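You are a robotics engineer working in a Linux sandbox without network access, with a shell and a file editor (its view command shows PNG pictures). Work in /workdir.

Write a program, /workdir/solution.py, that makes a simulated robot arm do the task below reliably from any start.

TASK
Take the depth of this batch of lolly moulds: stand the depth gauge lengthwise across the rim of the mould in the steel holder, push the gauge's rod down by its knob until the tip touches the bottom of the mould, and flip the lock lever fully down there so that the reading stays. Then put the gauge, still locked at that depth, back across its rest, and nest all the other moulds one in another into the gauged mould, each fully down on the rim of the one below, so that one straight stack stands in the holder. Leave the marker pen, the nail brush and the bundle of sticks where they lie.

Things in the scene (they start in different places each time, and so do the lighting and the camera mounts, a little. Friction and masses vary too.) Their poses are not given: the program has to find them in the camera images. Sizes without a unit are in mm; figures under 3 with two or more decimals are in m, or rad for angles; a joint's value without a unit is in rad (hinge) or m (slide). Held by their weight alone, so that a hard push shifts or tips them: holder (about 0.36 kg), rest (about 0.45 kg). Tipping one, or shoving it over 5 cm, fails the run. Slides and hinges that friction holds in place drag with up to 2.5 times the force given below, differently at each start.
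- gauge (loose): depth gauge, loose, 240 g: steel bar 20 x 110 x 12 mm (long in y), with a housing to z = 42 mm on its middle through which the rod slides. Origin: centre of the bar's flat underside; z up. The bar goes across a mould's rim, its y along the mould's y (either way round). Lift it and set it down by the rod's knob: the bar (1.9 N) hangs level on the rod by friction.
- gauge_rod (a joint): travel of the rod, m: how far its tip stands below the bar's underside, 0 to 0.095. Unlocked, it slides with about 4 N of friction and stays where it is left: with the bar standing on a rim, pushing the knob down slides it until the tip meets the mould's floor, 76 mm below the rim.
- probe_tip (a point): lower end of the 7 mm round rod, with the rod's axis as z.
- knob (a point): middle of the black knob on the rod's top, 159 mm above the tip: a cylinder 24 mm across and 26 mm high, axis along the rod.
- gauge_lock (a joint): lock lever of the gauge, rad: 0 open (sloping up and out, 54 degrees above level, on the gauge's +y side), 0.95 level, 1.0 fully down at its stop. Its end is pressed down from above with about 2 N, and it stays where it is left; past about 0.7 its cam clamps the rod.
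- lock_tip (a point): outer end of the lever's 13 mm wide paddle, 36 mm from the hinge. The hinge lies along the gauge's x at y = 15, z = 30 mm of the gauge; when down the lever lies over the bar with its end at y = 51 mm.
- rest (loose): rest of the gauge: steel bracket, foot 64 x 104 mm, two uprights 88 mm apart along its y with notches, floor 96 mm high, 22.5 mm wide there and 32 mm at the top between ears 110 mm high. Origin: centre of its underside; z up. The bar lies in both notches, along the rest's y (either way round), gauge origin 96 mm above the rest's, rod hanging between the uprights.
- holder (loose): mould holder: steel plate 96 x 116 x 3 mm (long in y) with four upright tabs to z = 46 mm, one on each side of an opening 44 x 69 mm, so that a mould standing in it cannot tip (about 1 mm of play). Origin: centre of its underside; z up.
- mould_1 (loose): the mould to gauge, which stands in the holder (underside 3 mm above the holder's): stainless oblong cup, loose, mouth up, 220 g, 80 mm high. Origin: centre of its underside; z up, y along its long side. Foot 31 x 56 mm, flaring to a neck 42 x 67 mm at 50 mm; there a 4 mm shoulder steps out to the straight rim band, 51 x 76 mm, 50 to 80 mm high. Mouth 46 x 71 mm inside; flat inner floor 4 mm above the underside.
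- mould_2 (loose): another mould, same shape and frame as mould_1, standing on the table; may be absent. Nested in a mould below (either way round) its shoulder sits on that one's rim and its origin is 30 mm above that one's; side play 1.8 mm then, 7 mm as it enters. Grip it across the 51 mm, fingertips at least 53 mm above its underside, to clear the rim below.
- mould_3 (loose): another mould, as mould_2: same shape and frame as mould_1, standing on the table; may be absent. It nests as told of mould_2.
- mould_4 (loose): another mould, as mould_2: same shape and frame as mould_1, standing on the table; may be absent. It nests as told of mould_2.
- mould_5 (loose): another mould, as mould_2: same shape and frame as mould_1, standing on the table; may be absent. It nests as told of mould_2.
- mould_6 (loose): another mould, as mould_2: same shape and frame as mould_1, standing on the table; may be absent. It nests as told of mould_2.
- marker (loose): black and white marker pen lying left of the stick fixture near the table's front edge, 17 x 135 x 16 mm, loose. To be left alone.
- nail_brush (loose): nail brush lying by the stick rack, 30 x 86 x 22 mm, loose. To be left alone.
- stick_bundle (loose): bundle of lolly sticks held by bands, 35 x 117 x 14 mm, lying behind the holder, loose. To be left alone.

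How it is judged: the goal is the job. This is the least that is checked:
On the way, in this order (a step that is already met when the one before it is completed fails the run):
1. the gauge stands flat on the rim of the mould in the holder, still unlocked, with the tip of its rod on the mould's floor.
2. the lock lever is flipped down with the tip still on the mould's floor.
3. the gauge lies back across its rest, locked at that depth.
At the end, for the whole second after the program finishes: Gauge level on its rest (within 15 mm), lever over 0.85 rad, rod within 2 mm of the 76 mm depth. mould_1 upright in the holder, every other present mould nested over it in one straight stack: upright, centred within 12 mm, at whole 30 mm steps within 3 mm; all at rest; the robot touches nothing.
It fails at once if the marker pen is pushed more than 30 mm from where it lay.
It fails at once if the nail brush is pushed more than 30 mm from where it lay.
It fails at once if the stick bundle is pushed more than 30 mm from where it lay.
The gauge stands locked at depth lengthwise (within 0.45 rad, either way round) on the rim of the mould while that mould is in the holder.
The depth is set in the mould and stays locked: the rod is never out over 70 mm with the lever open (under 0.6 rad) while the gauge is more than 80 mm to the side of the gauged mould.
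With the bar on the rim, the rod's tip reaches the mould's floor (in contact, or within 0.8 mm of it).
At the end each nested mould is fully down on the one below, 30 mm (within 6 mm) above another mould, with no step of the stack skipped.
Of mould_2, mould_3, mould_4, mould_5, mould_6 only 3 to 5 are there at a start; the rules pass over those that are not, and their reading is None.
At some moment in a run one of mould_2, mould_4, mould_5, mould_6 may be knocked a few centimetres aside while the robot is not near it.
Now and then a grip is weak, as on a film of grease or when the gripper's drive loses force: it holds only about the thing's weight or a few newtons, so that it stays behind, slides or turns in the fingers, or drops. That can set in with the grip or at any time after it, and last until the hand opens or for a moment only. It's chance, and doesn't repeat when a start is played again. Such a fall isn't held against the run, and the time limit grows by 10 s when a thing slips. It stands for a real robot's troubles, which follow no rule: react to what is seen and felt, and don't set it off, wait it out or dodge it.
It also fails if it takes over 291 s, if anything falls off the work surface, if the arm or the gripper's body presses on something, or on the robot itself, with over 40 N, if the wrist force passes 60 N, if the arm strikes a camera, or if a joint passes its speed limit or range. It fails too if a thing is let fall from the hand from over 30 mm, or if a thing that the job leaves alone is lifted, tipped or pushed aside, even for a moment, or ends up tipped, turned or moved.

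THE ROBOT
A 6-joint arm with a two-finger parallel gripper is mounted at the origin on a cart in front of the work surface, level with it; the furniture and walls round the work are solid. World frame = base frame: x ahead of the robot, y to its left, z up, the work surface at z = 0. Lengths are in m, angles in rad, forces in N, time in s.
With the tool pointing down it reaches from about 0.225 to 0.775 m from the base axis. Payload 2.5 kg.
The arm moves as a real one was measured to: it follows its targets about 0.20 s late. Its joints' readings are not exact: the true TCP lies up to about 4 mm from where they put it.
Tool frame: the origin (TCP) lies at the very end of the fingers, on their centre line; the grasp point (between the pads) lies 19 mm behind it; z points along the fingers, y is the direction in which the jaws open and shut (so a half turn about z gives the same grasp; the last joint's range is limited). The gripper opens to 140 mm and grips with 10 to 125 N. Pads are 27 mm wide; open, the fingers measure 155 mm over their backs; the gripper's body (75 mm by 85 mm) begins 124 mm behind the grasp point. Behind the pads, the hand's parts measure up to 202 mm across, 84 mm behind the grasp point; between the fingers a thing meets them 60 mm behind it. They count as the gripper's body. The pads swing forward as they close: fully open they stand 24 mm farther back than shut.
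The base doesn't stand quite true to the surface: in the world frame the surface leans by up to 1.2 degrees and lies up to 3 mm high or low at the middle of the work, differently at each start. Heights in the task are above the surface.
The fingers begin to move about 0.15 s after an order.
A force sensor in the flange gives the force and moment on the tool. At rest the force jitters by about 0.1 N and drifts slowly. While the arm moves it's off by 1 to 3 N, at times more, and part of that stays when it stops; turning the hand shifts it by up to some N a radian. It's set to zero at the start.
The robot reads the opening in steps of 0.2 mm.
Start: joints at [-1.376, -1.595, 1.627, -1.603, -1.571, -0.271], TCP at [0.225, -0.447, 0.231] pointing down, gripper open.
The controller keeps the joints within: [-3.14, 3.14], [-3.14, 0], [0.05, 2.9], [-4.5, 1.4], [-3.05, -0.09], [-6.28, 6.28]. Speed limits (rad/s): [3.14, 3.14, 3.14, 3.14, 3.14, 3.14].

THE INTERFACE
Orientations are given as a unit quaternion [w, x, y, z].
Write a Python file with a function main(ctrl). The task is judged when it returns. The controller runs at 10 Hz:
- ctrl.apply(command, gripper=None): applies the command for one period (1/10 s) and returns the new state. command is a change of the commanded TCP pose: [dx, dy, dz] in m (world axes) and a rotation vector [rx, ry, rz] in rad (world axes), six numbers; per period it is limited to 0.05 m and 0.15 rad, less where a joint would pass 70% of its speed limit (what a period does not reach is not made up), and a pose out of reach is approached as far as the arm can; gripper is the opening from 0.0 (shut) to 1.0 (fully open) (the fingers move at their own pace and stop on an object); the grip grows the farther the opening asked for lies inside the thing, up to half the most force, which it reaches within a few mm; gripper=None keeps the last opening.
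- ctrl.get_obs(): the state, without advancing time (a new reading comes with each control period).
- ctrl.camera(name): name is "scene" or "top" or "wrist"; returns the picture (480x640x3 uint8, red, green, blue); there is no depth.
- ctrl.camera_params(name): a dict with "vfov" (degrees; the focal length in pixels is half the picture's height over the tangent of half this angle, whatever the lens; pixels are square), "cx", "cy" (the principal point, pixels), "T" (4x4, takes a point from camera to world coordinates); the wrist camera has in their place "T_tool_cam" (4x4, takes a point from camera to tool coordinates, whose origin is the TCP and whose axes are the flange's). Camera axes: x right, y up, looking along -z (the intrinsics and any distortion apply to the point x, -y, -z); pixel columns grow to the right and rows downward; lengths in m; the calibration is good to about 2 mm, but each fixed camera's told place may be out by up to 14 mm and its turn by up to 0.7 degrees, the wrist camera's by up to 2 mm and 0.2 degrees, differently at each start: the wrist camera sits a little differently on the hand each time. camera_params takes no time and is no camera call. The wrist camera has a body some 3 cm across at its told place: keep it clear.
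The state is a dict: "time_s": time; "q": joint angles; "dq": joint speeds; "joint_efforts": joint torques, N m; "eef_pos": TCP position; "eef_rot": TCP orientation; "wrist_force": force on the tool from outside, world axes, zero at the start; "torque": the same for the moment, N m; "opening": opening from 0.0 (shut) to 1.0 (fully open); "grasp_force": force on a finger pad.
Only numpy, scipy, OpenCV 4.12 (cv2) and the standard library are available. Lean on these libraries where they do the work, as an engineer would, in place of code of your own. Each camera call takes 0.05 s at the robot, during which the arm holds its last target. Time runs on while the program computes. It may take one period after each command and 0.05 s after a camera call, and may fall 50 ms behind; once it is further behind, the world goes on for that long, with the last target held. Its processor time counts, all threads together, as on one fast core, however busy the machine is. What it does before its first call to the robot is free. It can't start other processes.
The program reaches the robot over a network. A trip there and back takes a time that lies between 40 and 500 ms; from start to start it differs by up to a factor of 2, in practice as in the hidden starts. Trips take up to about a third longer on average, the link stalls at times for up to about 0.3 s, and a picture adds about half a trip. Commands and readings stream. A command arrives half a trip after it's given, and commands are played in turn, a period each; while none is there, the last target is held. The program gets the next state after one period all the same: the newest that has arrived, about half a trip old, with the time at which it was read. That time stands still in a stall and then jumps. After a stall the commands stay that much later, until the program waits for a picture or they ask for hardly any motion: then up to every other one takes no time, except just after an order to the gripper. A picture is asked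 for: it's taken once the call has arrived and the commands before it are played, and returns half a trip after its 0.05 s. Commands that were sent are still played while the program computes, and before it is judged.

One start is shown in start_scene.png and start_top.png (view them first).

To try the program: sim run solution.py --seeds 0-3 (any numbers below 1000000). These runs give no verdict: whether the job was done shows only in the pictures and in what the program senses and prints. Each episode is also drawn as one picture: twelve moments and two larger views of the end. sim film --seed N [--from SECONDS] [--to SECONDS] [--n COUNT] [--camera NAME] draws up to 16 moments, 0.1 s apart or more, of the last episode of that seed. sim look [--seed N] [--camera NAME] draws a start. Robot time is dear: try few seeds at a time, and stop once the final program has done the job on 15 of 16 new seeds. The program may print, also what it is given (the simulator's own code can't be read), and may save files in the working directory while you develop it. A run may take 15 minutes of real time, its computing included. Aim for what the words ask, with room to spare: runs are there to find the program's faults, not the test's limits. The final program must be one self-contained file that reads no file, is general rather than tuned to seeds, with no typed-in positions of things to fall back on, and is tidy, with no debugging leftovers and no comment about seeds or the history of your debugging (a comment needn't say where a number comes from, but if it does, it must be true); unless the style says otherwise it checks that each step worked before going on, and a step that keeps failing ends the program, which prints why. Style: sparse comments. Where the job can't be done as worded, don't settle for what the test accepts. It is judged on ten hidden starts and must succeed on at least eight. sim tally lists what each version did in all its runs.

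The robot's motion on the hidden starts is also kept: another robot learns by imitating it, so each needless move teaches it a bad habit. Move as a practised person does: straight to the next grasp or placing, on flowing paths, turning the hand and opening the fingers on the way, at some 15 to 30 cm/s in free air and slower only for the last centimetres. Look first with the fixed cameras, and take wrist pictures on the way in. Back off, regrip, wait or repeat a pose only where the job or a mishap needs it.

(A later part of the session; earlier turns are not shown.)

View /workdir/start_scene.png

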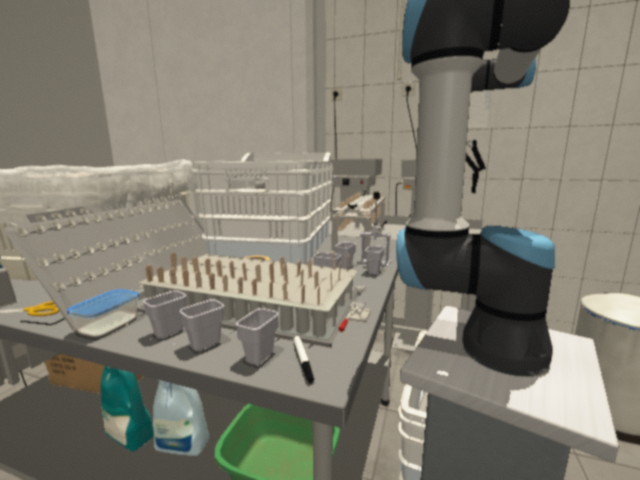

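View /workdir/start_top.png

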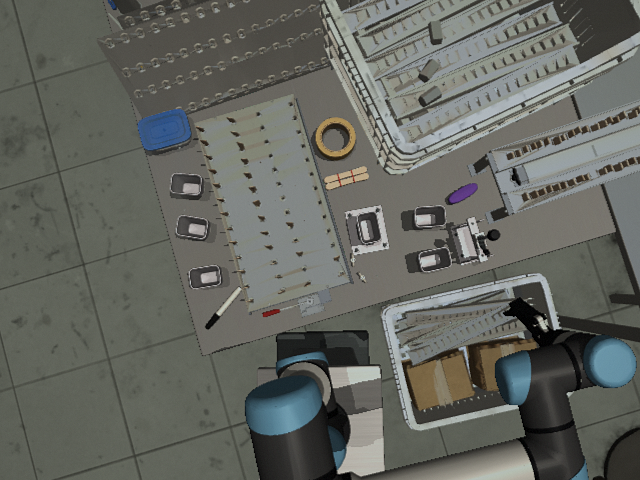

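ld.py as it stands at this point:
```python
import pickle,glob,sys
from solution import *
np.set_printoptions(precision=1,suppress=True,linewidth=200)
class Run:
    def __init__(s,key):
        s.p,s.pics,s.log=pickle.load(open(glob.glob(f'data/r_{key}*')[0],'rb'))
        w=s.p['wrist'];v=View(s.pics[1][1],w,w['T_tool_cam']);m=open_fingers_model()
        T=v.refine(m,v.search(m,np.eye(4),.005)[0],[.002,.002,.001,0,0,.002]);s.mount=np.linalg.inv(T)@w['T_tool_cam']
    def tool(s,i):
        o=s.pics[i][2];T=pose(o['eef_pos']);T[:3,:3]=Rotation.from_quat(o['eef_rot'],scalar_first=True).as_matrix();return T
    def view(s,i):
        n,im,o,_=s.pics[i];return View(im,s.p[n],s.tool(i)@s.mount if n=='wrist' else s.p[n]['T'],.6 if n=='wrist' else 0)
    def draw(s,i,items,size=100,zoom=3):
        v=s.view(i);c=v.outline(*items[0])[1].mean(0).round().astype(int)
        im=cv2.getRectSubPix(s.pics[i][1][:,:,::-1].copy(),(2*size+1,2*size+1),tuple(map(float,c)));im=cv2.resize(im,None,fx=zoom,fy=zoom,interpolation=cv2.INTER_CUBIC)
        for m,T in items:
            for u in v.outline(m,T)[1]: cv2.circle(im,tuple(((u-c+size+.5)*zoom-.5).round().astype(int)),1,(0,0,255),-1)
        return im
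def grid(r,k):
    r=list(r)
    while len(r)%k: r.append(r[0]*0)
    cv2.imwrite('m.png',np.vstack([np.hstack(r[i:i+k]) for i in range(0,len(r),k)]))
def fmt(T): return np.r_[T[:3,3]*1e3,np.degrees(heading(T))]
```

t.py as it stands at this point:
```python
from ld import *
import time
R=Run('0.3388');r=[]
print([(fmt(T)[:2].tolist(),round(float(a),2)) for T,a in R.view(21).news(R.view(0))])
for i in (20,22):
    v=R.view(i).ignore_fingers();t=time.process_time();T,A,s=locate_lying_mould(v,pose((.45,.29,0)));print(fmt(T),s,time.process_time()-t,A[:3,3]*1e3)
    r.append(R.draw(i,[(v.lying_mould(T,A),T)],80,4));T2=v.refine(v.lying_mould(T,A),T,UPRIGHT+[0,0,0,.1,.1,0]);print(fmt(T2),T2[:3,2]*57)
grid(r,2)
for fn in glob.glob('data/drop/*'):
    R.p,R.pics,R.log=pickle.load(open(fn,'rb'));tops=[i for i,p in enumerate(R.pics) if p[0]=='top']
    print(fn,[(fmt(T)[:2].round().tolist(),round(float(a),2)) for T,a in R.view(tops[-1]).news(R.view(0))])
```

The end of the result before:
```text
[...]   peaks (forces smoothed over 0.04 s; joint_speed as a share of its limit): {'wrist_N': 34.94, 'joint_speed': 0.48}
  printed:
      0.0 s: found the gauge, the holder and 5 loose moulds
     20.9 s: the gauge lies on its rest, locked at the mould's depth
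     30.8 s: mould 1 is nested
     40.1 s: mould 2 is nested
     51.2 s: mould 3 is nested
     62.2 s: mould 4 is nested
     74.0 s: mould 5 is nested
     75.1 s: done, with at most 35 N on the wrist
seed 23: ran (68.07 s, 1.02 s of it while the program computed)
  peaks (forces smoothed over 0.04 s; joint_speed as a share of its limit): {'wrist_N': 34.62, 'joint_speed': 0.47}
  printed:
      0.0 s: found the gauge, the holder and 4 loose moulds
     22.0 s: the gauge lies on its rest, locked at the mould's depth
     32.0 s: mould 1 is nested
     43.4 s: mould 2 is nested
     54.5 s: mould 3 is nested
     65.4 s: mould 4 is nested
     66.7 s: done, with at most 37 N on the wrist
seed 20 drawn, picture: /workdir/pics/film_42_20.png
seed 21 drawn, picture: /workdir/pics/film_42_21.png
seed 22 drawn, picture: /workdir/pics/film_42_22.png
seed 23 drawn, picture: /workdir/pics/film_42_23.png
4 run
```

```bash
cd /workdir && cat > ends.py <<'E'
import cv2,sys,glob,numpy as np,os
r=[]
for s in sys.argv[1:]:
    f=max(glob.glob(f'pics/film_*_{s}.png'),key=os.path.getmtime); im=cv2.imread(f)
    a=np.hstack([im[675:], cv2.resize(im[450:675,900:1200],None,fx=2,fy=2,interpolation=cv2.INTER_CUBIC)])
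    cv2.putText(a,s,(10,60),0,1.2,(0,0,255),3); r.append(a)
cv2.imwrite('m.png',np.vstack(r))
E
python3 ends.py 20 21 22 23
```

View /workdir/m.png

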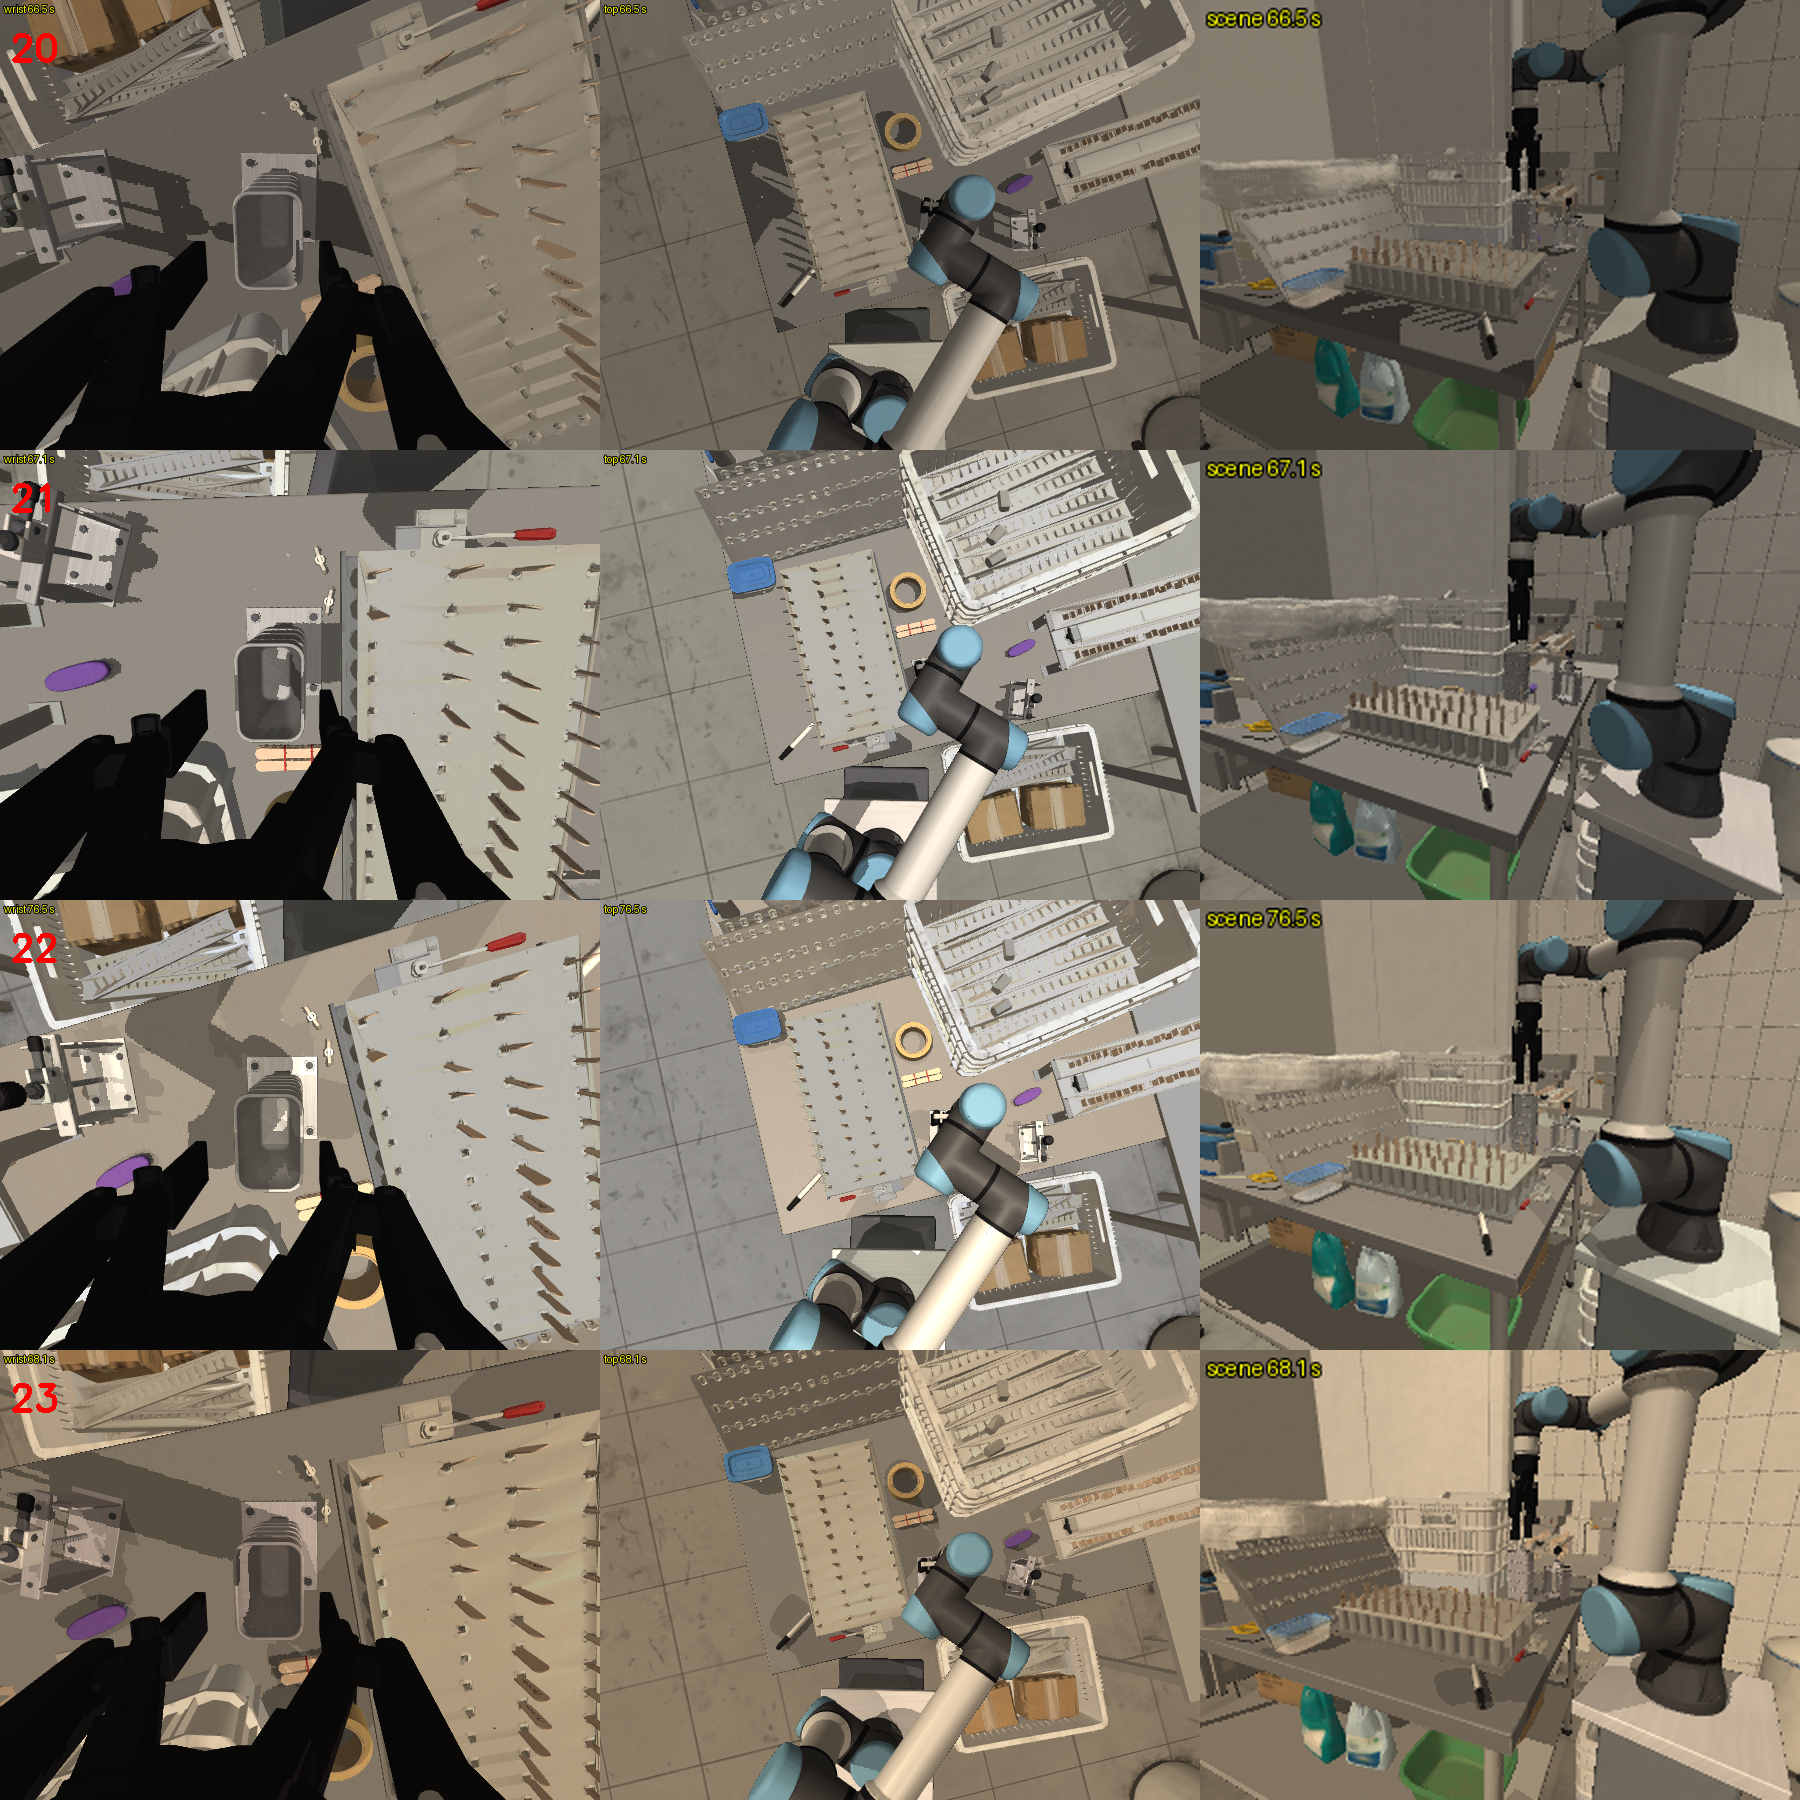

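```bash
cd /workdir && sim run solution.py --seeds 24-27 && python3 ends.py 24 25 26 27
```

View /workdir/m.png

```text
seed 24: ran (55.36 s, 1.42 s of it while the program computed)
  peaks (forces smoothed over 0.04 s; joint_speed as a share of its limit): {'wrist_N': 35.76, 'joint_speed': 0.49}
  printed:
      0.0 s: found the gauge, the holder and 3 loose moulds
     22.8 s: the gauge lies on its rest, locked at the mould's depth
     32.2 s: mould 1 is nested
     42.0 s: mould 2 is nested
     52.8 s: mould 3 is nested
     54.0 s: done, with at most 37 N on the wrist
seed 25: ran (64.62 s, 1.48 s of it while the program computed)
  peaks (forces smoothed over 0.04 s; joint_speed as a share of its limit): {'wrist_N': 34.37, 'joint_speed': 0.49}
  printed:
      0.0 s: found the gauge, the holder and 4 loose moulds
     20.0 s: the gauge lies on its rest, locked at the mould's depth
     29.1 s: mould 1 is nested
     39.1 s: mould 2 is nested
     50.4 s: mould 3 is nested
     62.0 s: mould 4 is nested
     63.2 s: done, with at most 34 N on the wrist
seed 26: ran (52.19 s, 1.18 s of it while the program computed)
  peaks (forces smoothed over 0.04 s; joint_speed as a share of its limit): {'wrist_N': 25.64, 'joint_speed': 0.49}
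  printed:
      0.0 s: found the gauge, the holder and 3 loose moulds
     20.0 s: the gauge lies on its rest, locked at the mould's depth
     29.0 s: mould 1 is nested
     38.9 s: mould 2 is nested
     49.6 s: mould 3 is nested
     50.8 s: done, with at most 25 N on the wrist
seed 27: ran (68.21 s, 2.17 s of it while the program computed)
  peaks (forces smoothed over 0.04 s; joint_speed as a share of its limit): {'wrist_N': 35.16, 'joint_speed': 0.49}
  printed:
      0.0 s: found the gauge, the holder and 4 loose moulds
     24.6 s: the gauge lies on its rest, locked at the mould's depth
     33.8 s: mould 1 is nested
     44.5 s: mould 2 is nested
     55.2 s: mould 3 is nested
     65.7 s: mould 4 is nested
     66.8 s: done, with at most 36 N on the wrist
seed 24 drawn, picture: /workdir/pics/film_46_24.png
seed 25 drawn, picture: /workdir/pics/film_46_25.png
seed 26 drawn, picture: /workdir/pics/film_46_26.png
seed 27 drawn, picture: /workdir/pics/film_46_27.png
4 run
```

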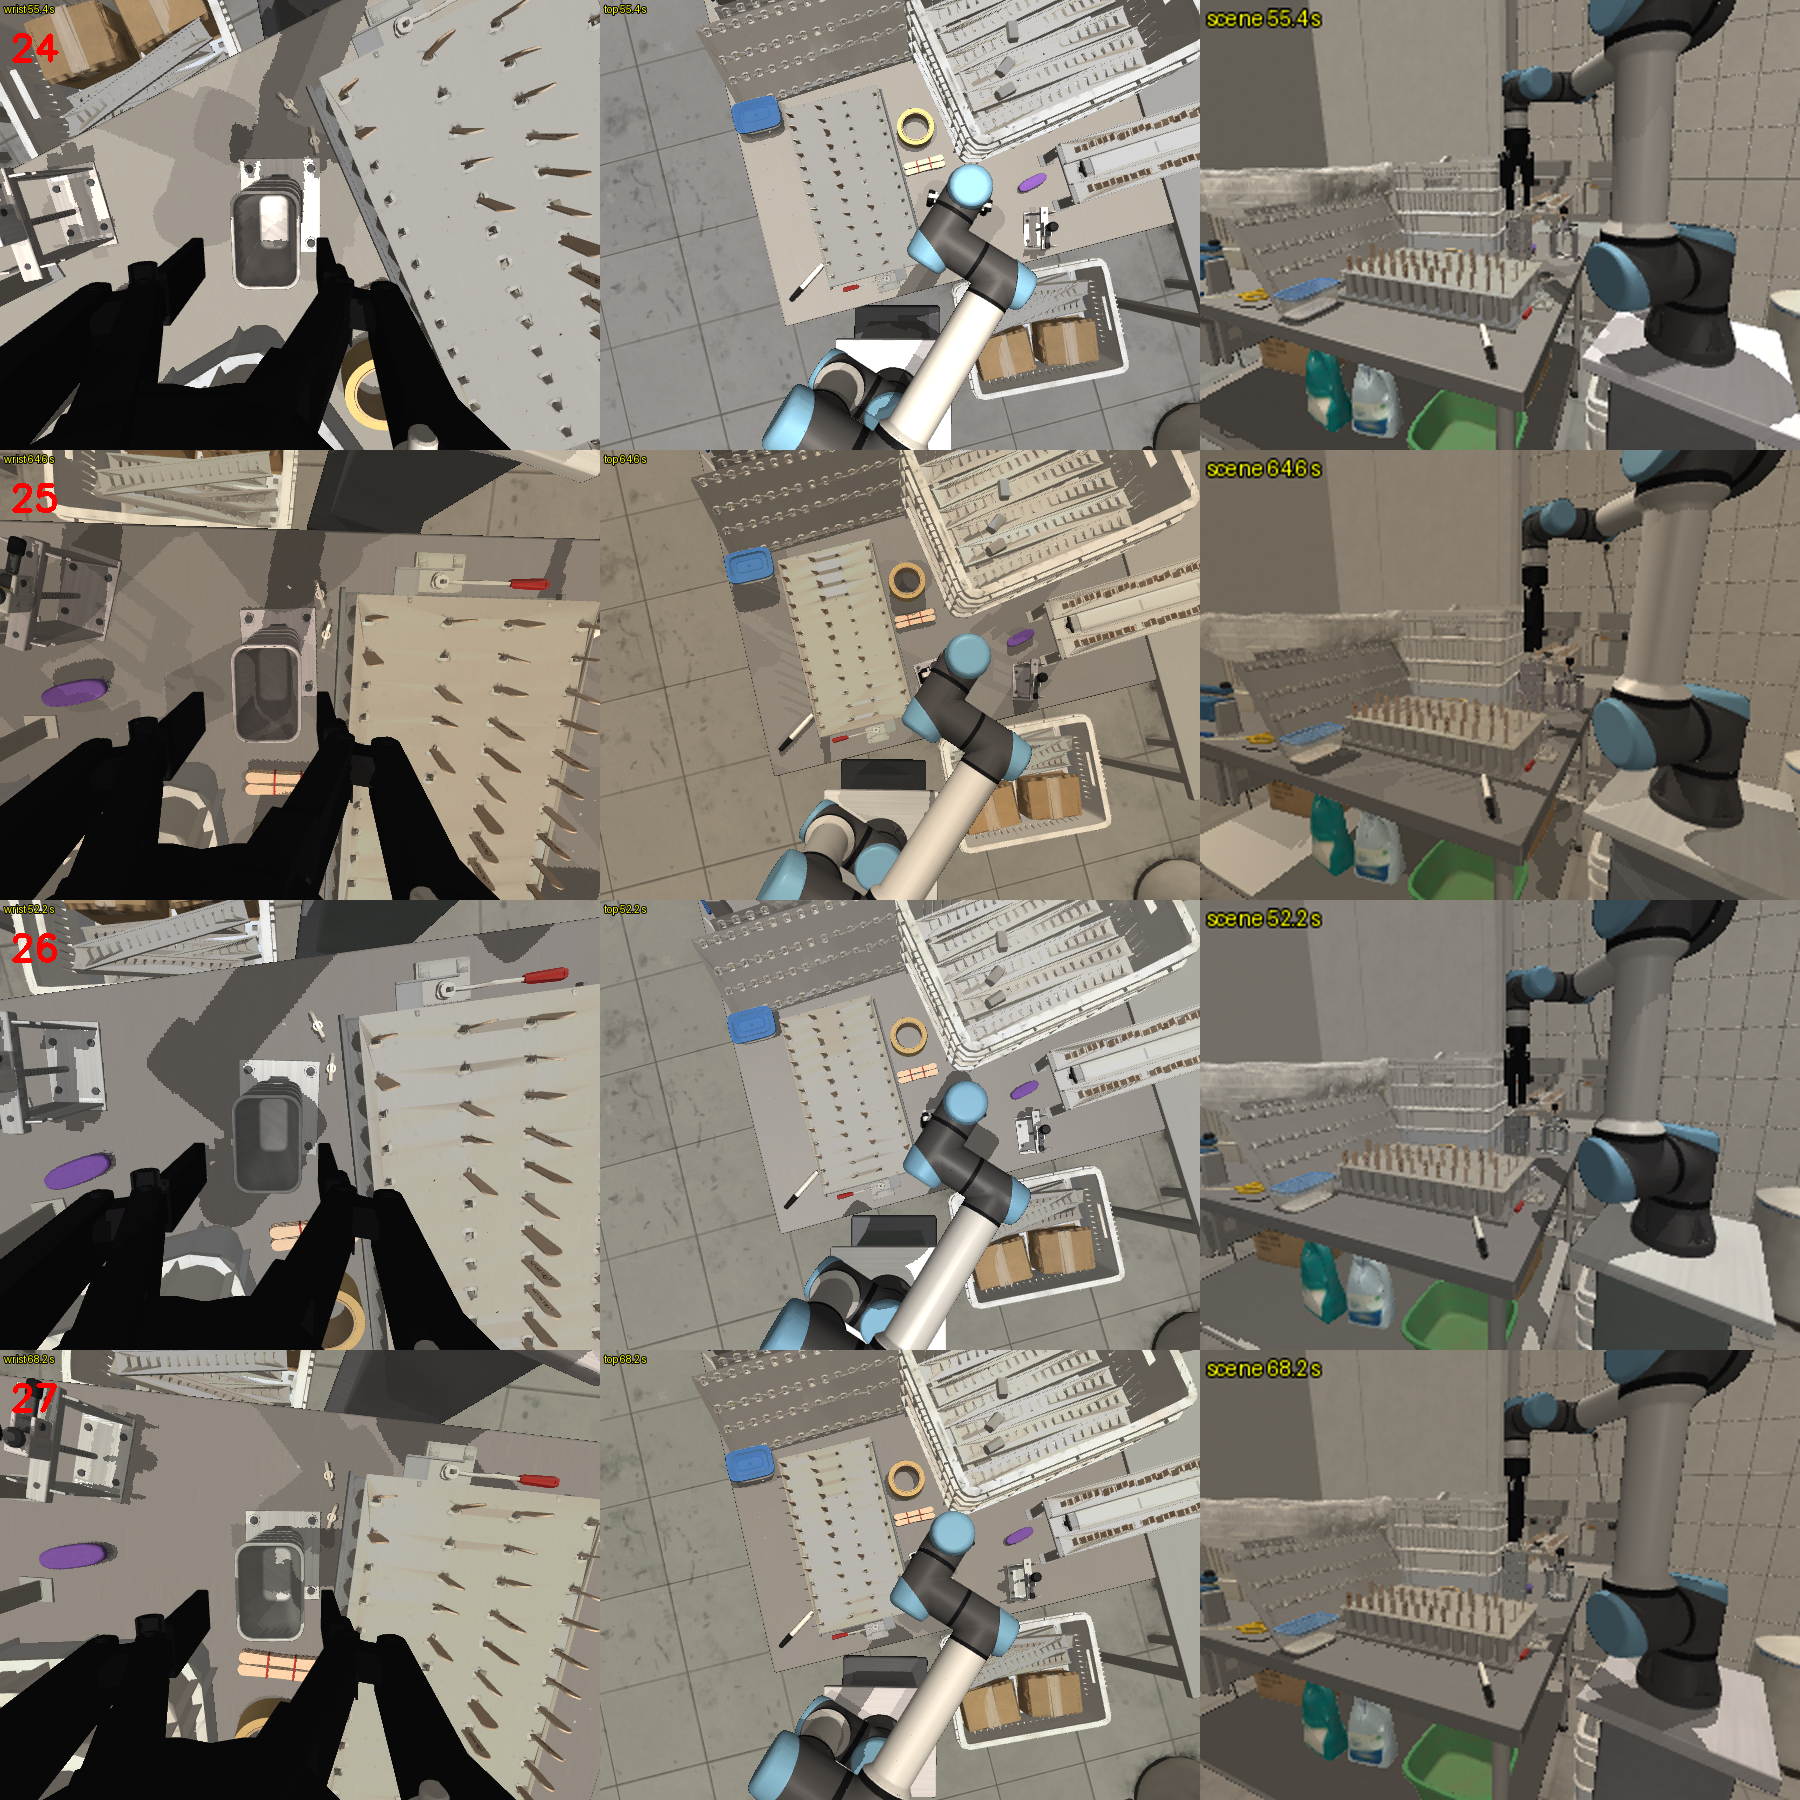

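```bash
cd /workdir && sim run solution.py --seeds 28-31 && python3 ends.py 28 29 30 31
```

View /workdir/m.png

```text
seed 28: ran (63.43 s, 1.68 s of it while the program computed)
  peaks (forces smoothed over 0.04 s; joint_speed as a share of its limit): {'wrist_N': 24.8, 'joint_speed': 0.49}
  printed:
      0.0 s: found the gauge, the holder and 4 loose moulds
     21.4 s: the gauge lies on its rest, locked at the mould's depth
     30.5 s: mould 1 is nested
     39.6 s: mould 2 is nested
     50.2 s: mould 3 is nested
     60.9 s: mould 4 is nested
     62.1 s: done, with at most 26 N on the wrist
seed 29: ran (53.48 s, 1.4 s of it while the program computed)
  peaks (forces smoothed over 0.04 s; joint_speed as a share of its limit): {'wrist_N': 32.73, 'joint_speed': 0.51}
  printed:
      0.0 s: found the gauge, the holder and 3 loose moulds
     21.4 s: the gauge lies on its rest, locked at the mould's depth
     30.8 s: mould 1 is nested
     39.8 s: mould 2 is nested
     50.9 s: mould 3 is nested
     52.1 s: done, with at most 35 N on the wrist
seed 30: ran (74.33 s, 1.21 s of it while the program computed)
  peaks (forces smoothed over 0.04 s; joint_speed as a share of its limit): {'wrist_N': 21.45, 'joint_speed': 0.49}
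  printed:
      0.0 s: found the gauge, the holder and 5 loose moulds
     20.6 s: the gauge lies on its rest, locked at the mould's depth
     29.5 s: mould 1 is nested
     39.0 s: mould 2 is nested
     50.2 s: mould 3 is nested
     60.6 s: mould 4 is nested
     71.9 s: mould 5 is nested
     73.0 s: done, with at most 26 N on the wrist
seed 31: stopped at 95.32 s: the force at the wrist passed 60 N (95.32 s, 3.23 s of it while the program computed)
  peaks (forces smoothed over 0.04 s; joint_speed as a share of its limit): {'wrist_N': 60.82, 'joint_speed': 0.5}
  printed:
      0.0 s: found the gauge, the holder and 4 loose moulds
     11.7 s: the gauge does not stand with its tip on the floor
     27.6 s: the gauge lies on its rest, locked at the mould's depth
     37.1 s: mould 1 is nested
     46.5 s: mould 2 is nested
     56.0 s: a mould shifted in the fingers
     57.1 s: mould 3 is nested
     63.4 s: a mould does not stand where it stood
     78.9 s: there is no room for the hand beside the lying mould
seed 28 drawn, picture: /workdir/pics/film_50_28.png
seed 29 drawn, picture: /workdir/pics/film_50_29.png
seed 30 drawn, picture: /workdir/pics/film_50_30.png
seed 31 drawn, picture: /workdir/pics/film_50_31.png
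4 run
```

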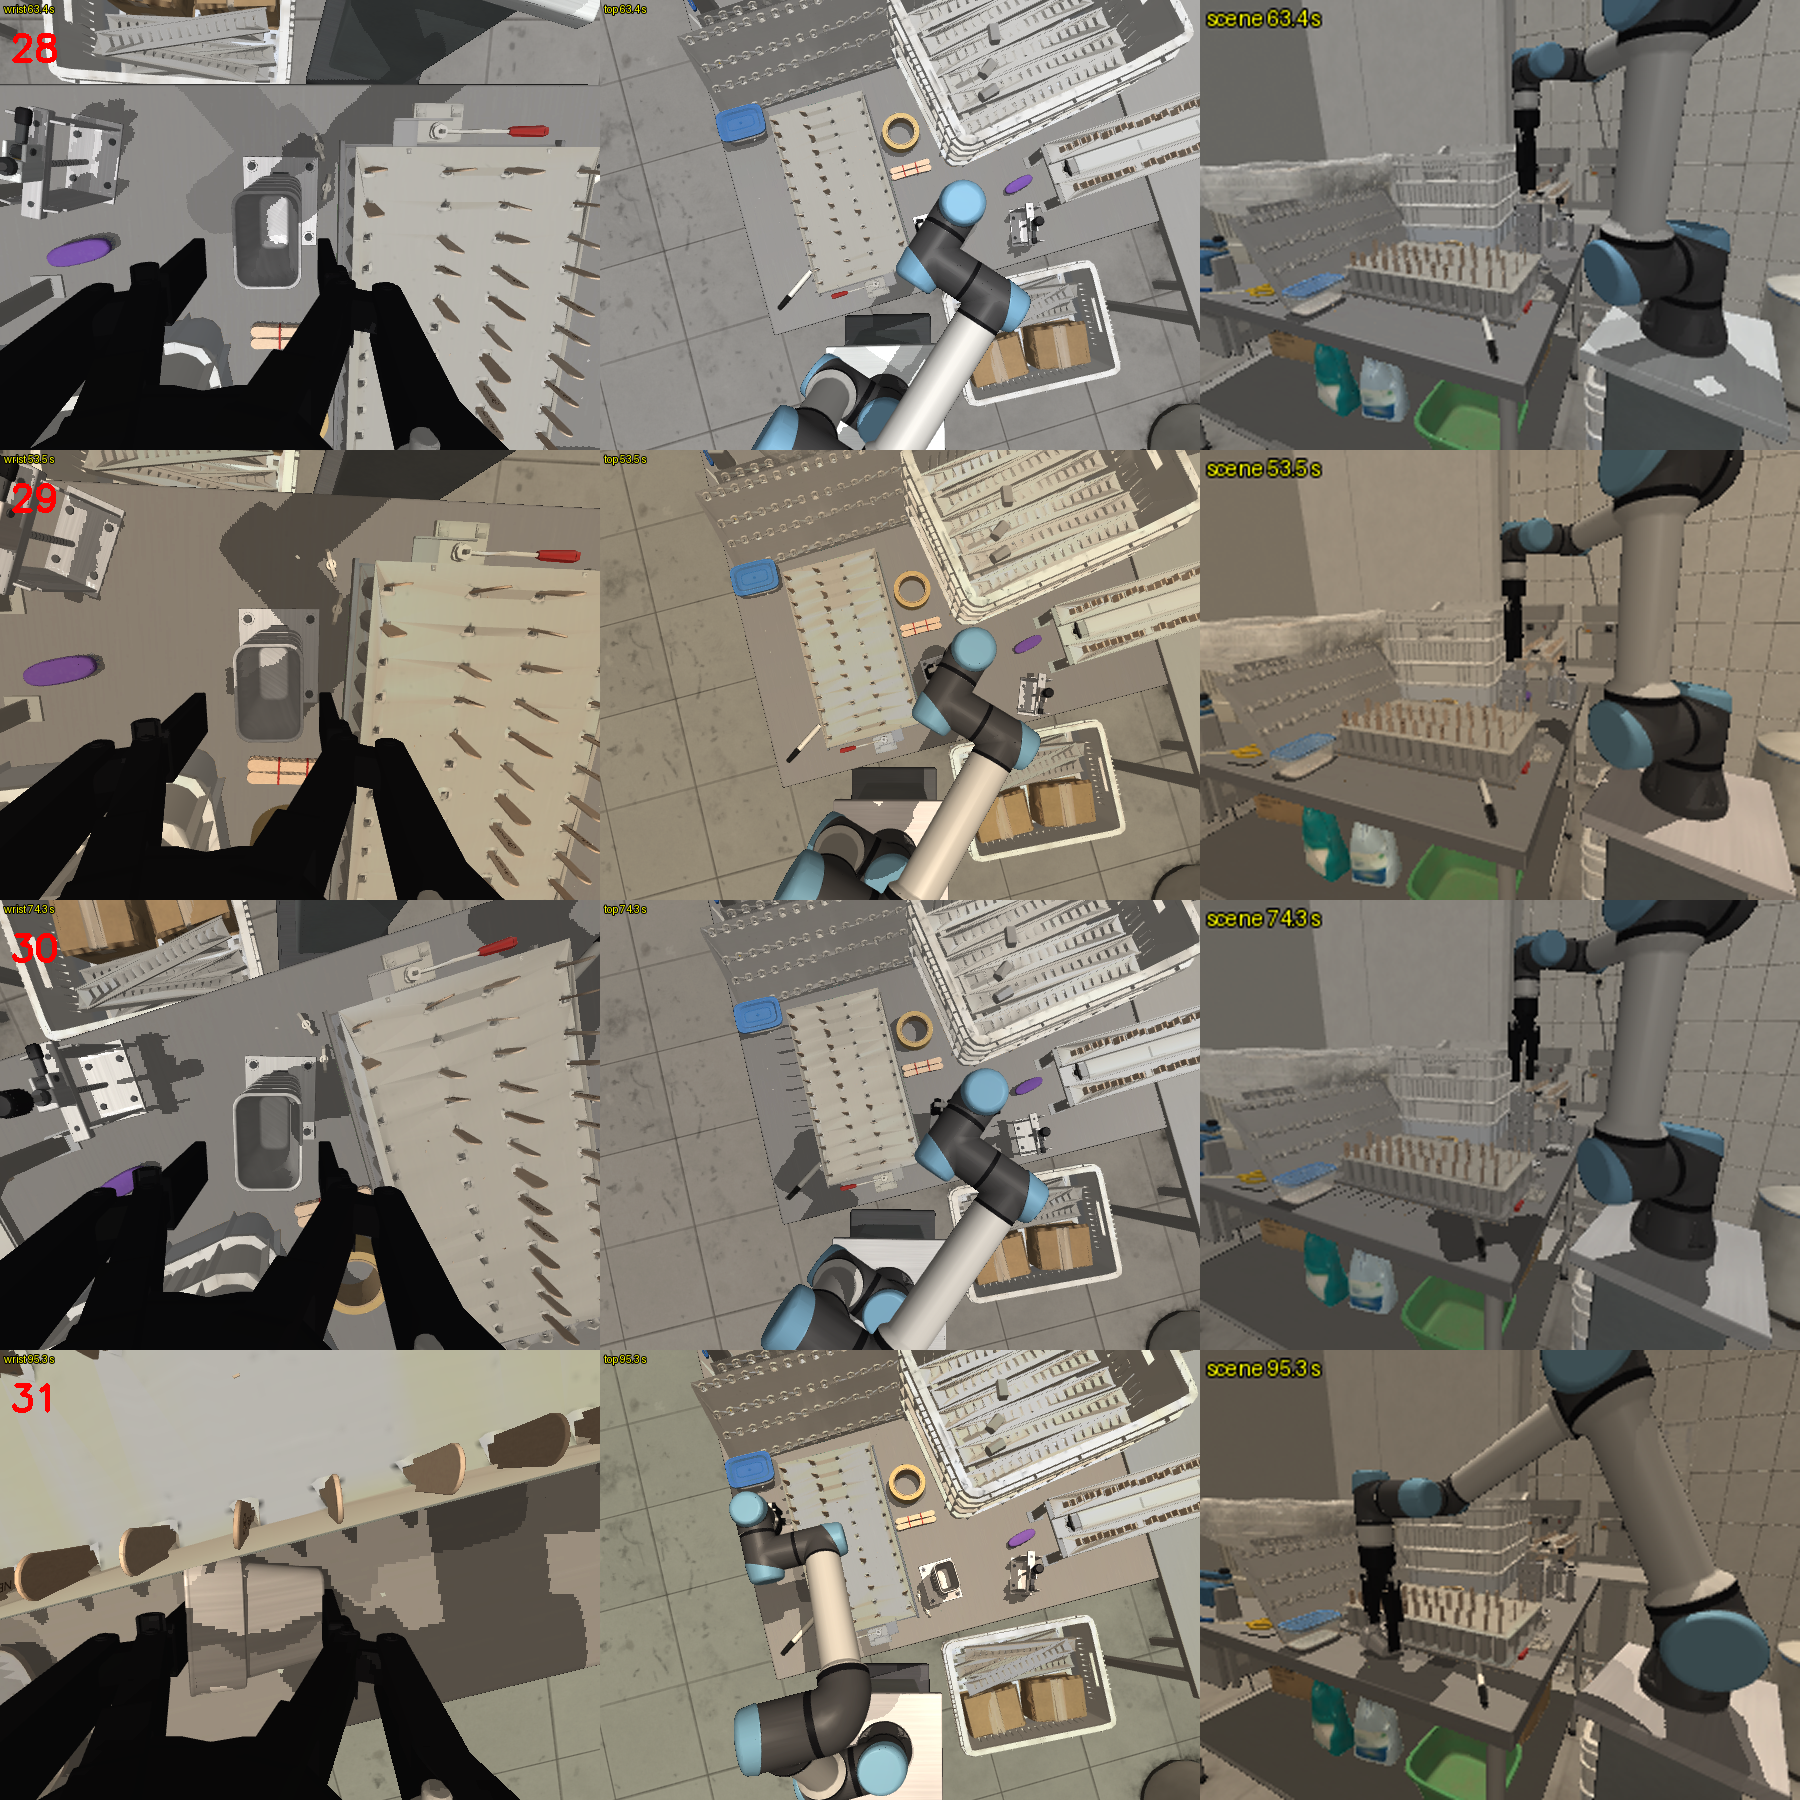

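```bash
cd /workdir && sim film --seed 31 --from 70 --to 95.3 --n 16 --camera wrist; cp $(ls -t pics/*.png | head -1) a.png; sim film --seed 31 --from 4 --to 15 --n 12 --camera wrist; cp $(ls -t pics/*.png | head -1) b.png; sim run dev.py --seeds 31
```

View /workdir/a.png

View /workdir/b.png

```text
picture: /workdir/pics/part_1_31.png
picture: /workdir/pics/part_2_31.png
seed 31: stopped at 97.50 s: the force at the wrist passed 60 N (97.5 s, 3.1 s of it while the program computed)
  peaks (forces smoothed over 0.04 s; joint_speed as a share of its limit): {'wrist_N': 60.29, 'joint_speed': 0.5}
  printed:
    key 0.3265_-0.0281
      0.0 s: found the gauge, the holder and 4 loose moulds
           knob [ 476.4 -388.5  212.2   86.3] 0.830 
           paddle [ 476.3 -388.4   95.2   84.2] 0.000 0.670 
           lower False z=141.1 over=-10.1 F=11 grasp=62
           knob [ 459.9 -160.   163.3  107.3] 0.862 
           paddle [ 459.5 -160.2   87.2  107.8] 0.000 0.760 
     11.7 s: the gauge does not stand with its tip on the floor
           lower True z=143.9 over=-7.2 F=23 grasp=63
           knob [ 461.9 -159.2  163.6  107.3] 0.844 
           paddle [ 461.4 -159.3   87.2  107.4] 0.000 0.775 
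           lower True z=116.2 over=1.9 F=16 grasp=8
           held_gauge [ 480.1 -387.7  139.1   86.7] 0.791 moved 2
           lower True z=156.7 over=-4.4 F=5 grasp=62
           knob [ 478.3 -387.4  176.    86.3] 0.828 
           paddle [ 479.2 -387.4   90.8   86.2] 1.000 0.817 
     27.7 s: the gauge lies on its rest, locked at the mould's depth
           mould [ 415.  -289.6   77.6   12.3] 0.684 moved 3
           held_mould [ 460.6 -156.5  140.9  -72.6] 0.462 moved 1
           lower True z=89.1 over=0.8 F=9 grasp=64
           top [ 460.4 -157.3  113.7  107.3] [-0.8 -0.3 31.2]
     37.3 s: mould 1 is nested
           mould [ 540.  -273.5   81.3    6.1] 0.706 moved 2
           held_mould [ 459.5 -156.9  172.   -72.7] 0.456 moved 1
           lower True z=120.0 over=-0.0 F=19 grasp=64
           top [ 459.8 -157.5  143.4  107.1] [-0.6 -0.2 29.7]
     46.6 s: mould 2 is nested
           mould [382.8 269.2  80.6   9.2] 0.701 moved 3
     51.9 s: a mould slipped: the fingers closed on nothing
           mould [381.  268.7  83.5   9.4] 0.705 moved 3
           held_mould [ 458.6 -157.2  198.5  -72.8] 0.453 moved 2
           lower True z=152.3 over=0.5 F=15 grasp=64
           top [ 459.3 -157.6  173.   107. ] [-0.5 -0.1 29.6]
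     60.5 s: mould 3 is nested
           mould [552.9 301.6  92.8 177.3] 0.297 moved 38
           mould [556.  302.9  83.2 179.5] 0.286 moved 5
           mould [ 556.9  303.8   79.2 -179.9] 0.310 moved 1
     65.5 s: a mould does not stand where it stood
           mould [563.2 280.9  62.3   0.5] 0.287 moved 33
           mould [655.5 294.3 204.3  15.4] 0.221 moved 74
           lying_mould [586.1 296.2   5.9   0.1] [34.9  0.  30.9  0. ] 0.750 
           lower True z=84.8 over=66.8 F=34 grasp=15
     81.0 s: there is no room for the hand beside the lying mould
           lower False z=20.3 over=2.4 F=-0 grasp=0
seed 31 drawn, picture: /workdir/pics/film_51_31.png
1 run
```

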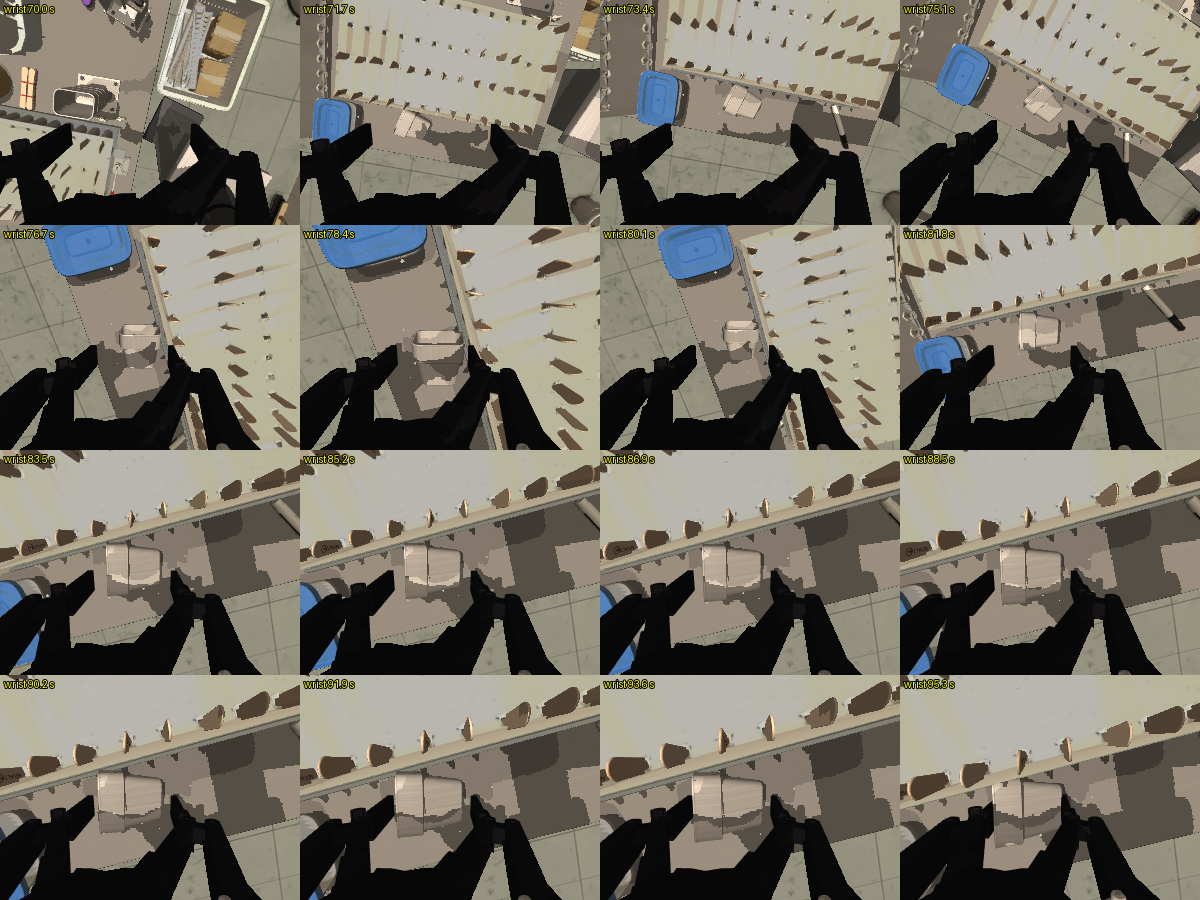

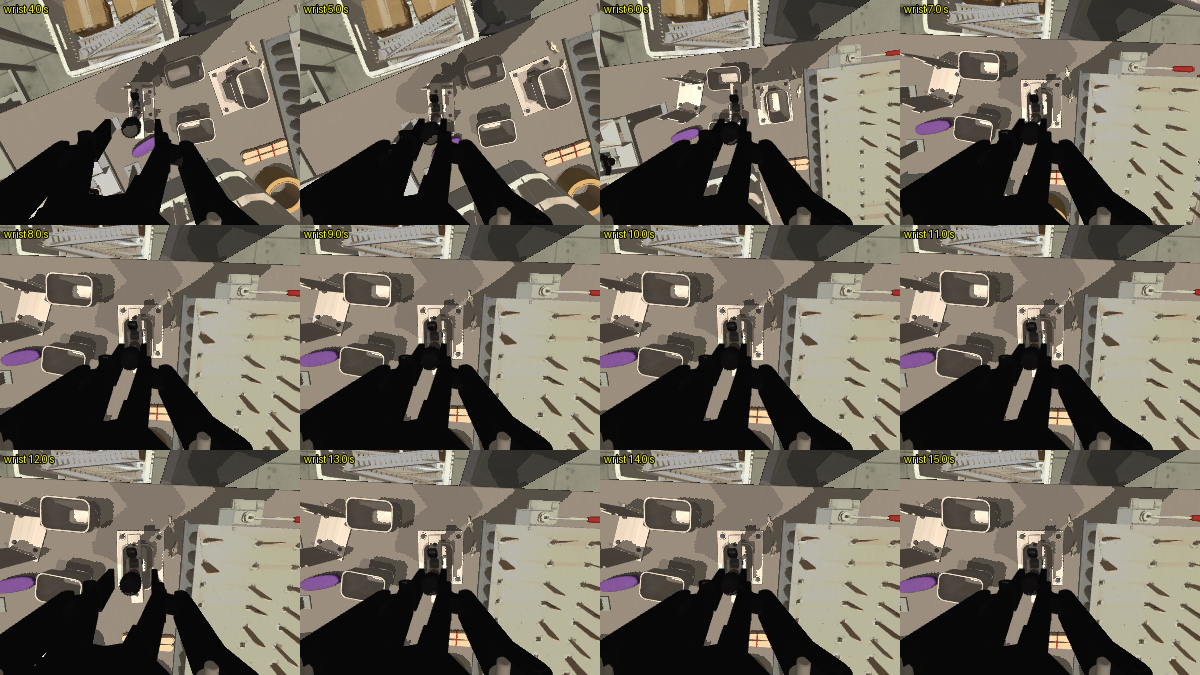

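```bash
cd /workdir && ls -lt data | head -3; cat > t.py <<'E'
from ld import *
np.set_printoptions(precision=2)
R=Run('0.3388')
for c,g,o in R.log:
    if 78<o['time_s']<110 and np.linalg.norm(o['wrist_force'])>4.5: print(round(o['time_s'],1),o['eef_pos']*1e3,o['wrist_force'],o['torque'],round(o['grasp_force']),round(o['opening']*140,1))
A=[];b=[]
for key in ('0.3388','0.3677','0.3301','0.3543'):
    L=Run(key).log
    for (c,g,o),(c,g,p) in zip(L,L[2:]):
        dF=p['wrist_force']-o['wrist_force'];dM=p['torque']-o['torque']
        if np.linalg.norm(dF[:2])>4 and np.linalg.norm(p['eef_pos']-o['eef_pos'])<.003:
            A+= [-dF[1],dF[0]]; b+=[dM[0],dM[1]]
A=np.array(A);b=np.array(b);print(len(A),A@b/(A@A),np.percentile((b/A)[abs(A)>4],[10,50,90]))
E
python3 t.py
```

```text
total 420440
-rw-r--r-- 1 agent agent 31240336 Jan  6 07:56 r_0.3388_-0.0178.pkl
-rw-r--r-- 1 agent agent 26369941 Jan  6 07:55 r_0.3677_-0.0374.pkl
84.8 [492.23 286.86  39.8 ] [-0.76 -1.96  6.89] [-0.45  0.47 -0.19] 2 89.0
84.9 [492.37 286.88  39.56] [-3.14 -1.84 12.17] [-0.87  1.08 -0.36] 3 89.0
85.0 [492.52 286.88  39.38] [-5.54 -2.13 17.48] [-1.27  1.61 -0.53] 4 89.0
85.1 [492.5  286.89  39.49] [-1.41 -2.08  9.96] [-0.74  0.65 -0.25] 3 89.0
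100.5 [463.55 283.24  15.02] [-2.52 -0.31 11.92] [-0.55  1.17  0.08] 62 72.4
100.6 [463.56 283.25  15.04] [-2.68 -0.58 11.99] [-0.55  1.2   0.09] 62 72.4
100.7 [463.57 283.27  15.07] [-2.64 -0.37 12.23] [-0.56  1.22  0.06] 62 72.4
100.8 [463.55 283.26  15.03] [-2.96 -0.5  12.25] [-0.57  1.24  0.08] 62 72.4
100.9 [463.51 283.27  15.22] [-0.58 -0.14  4.66] [-0.44  0.24  0.08] 63 72.2
146 -0.3031364900404082 [-0.44 -0.36 -0.23]
```

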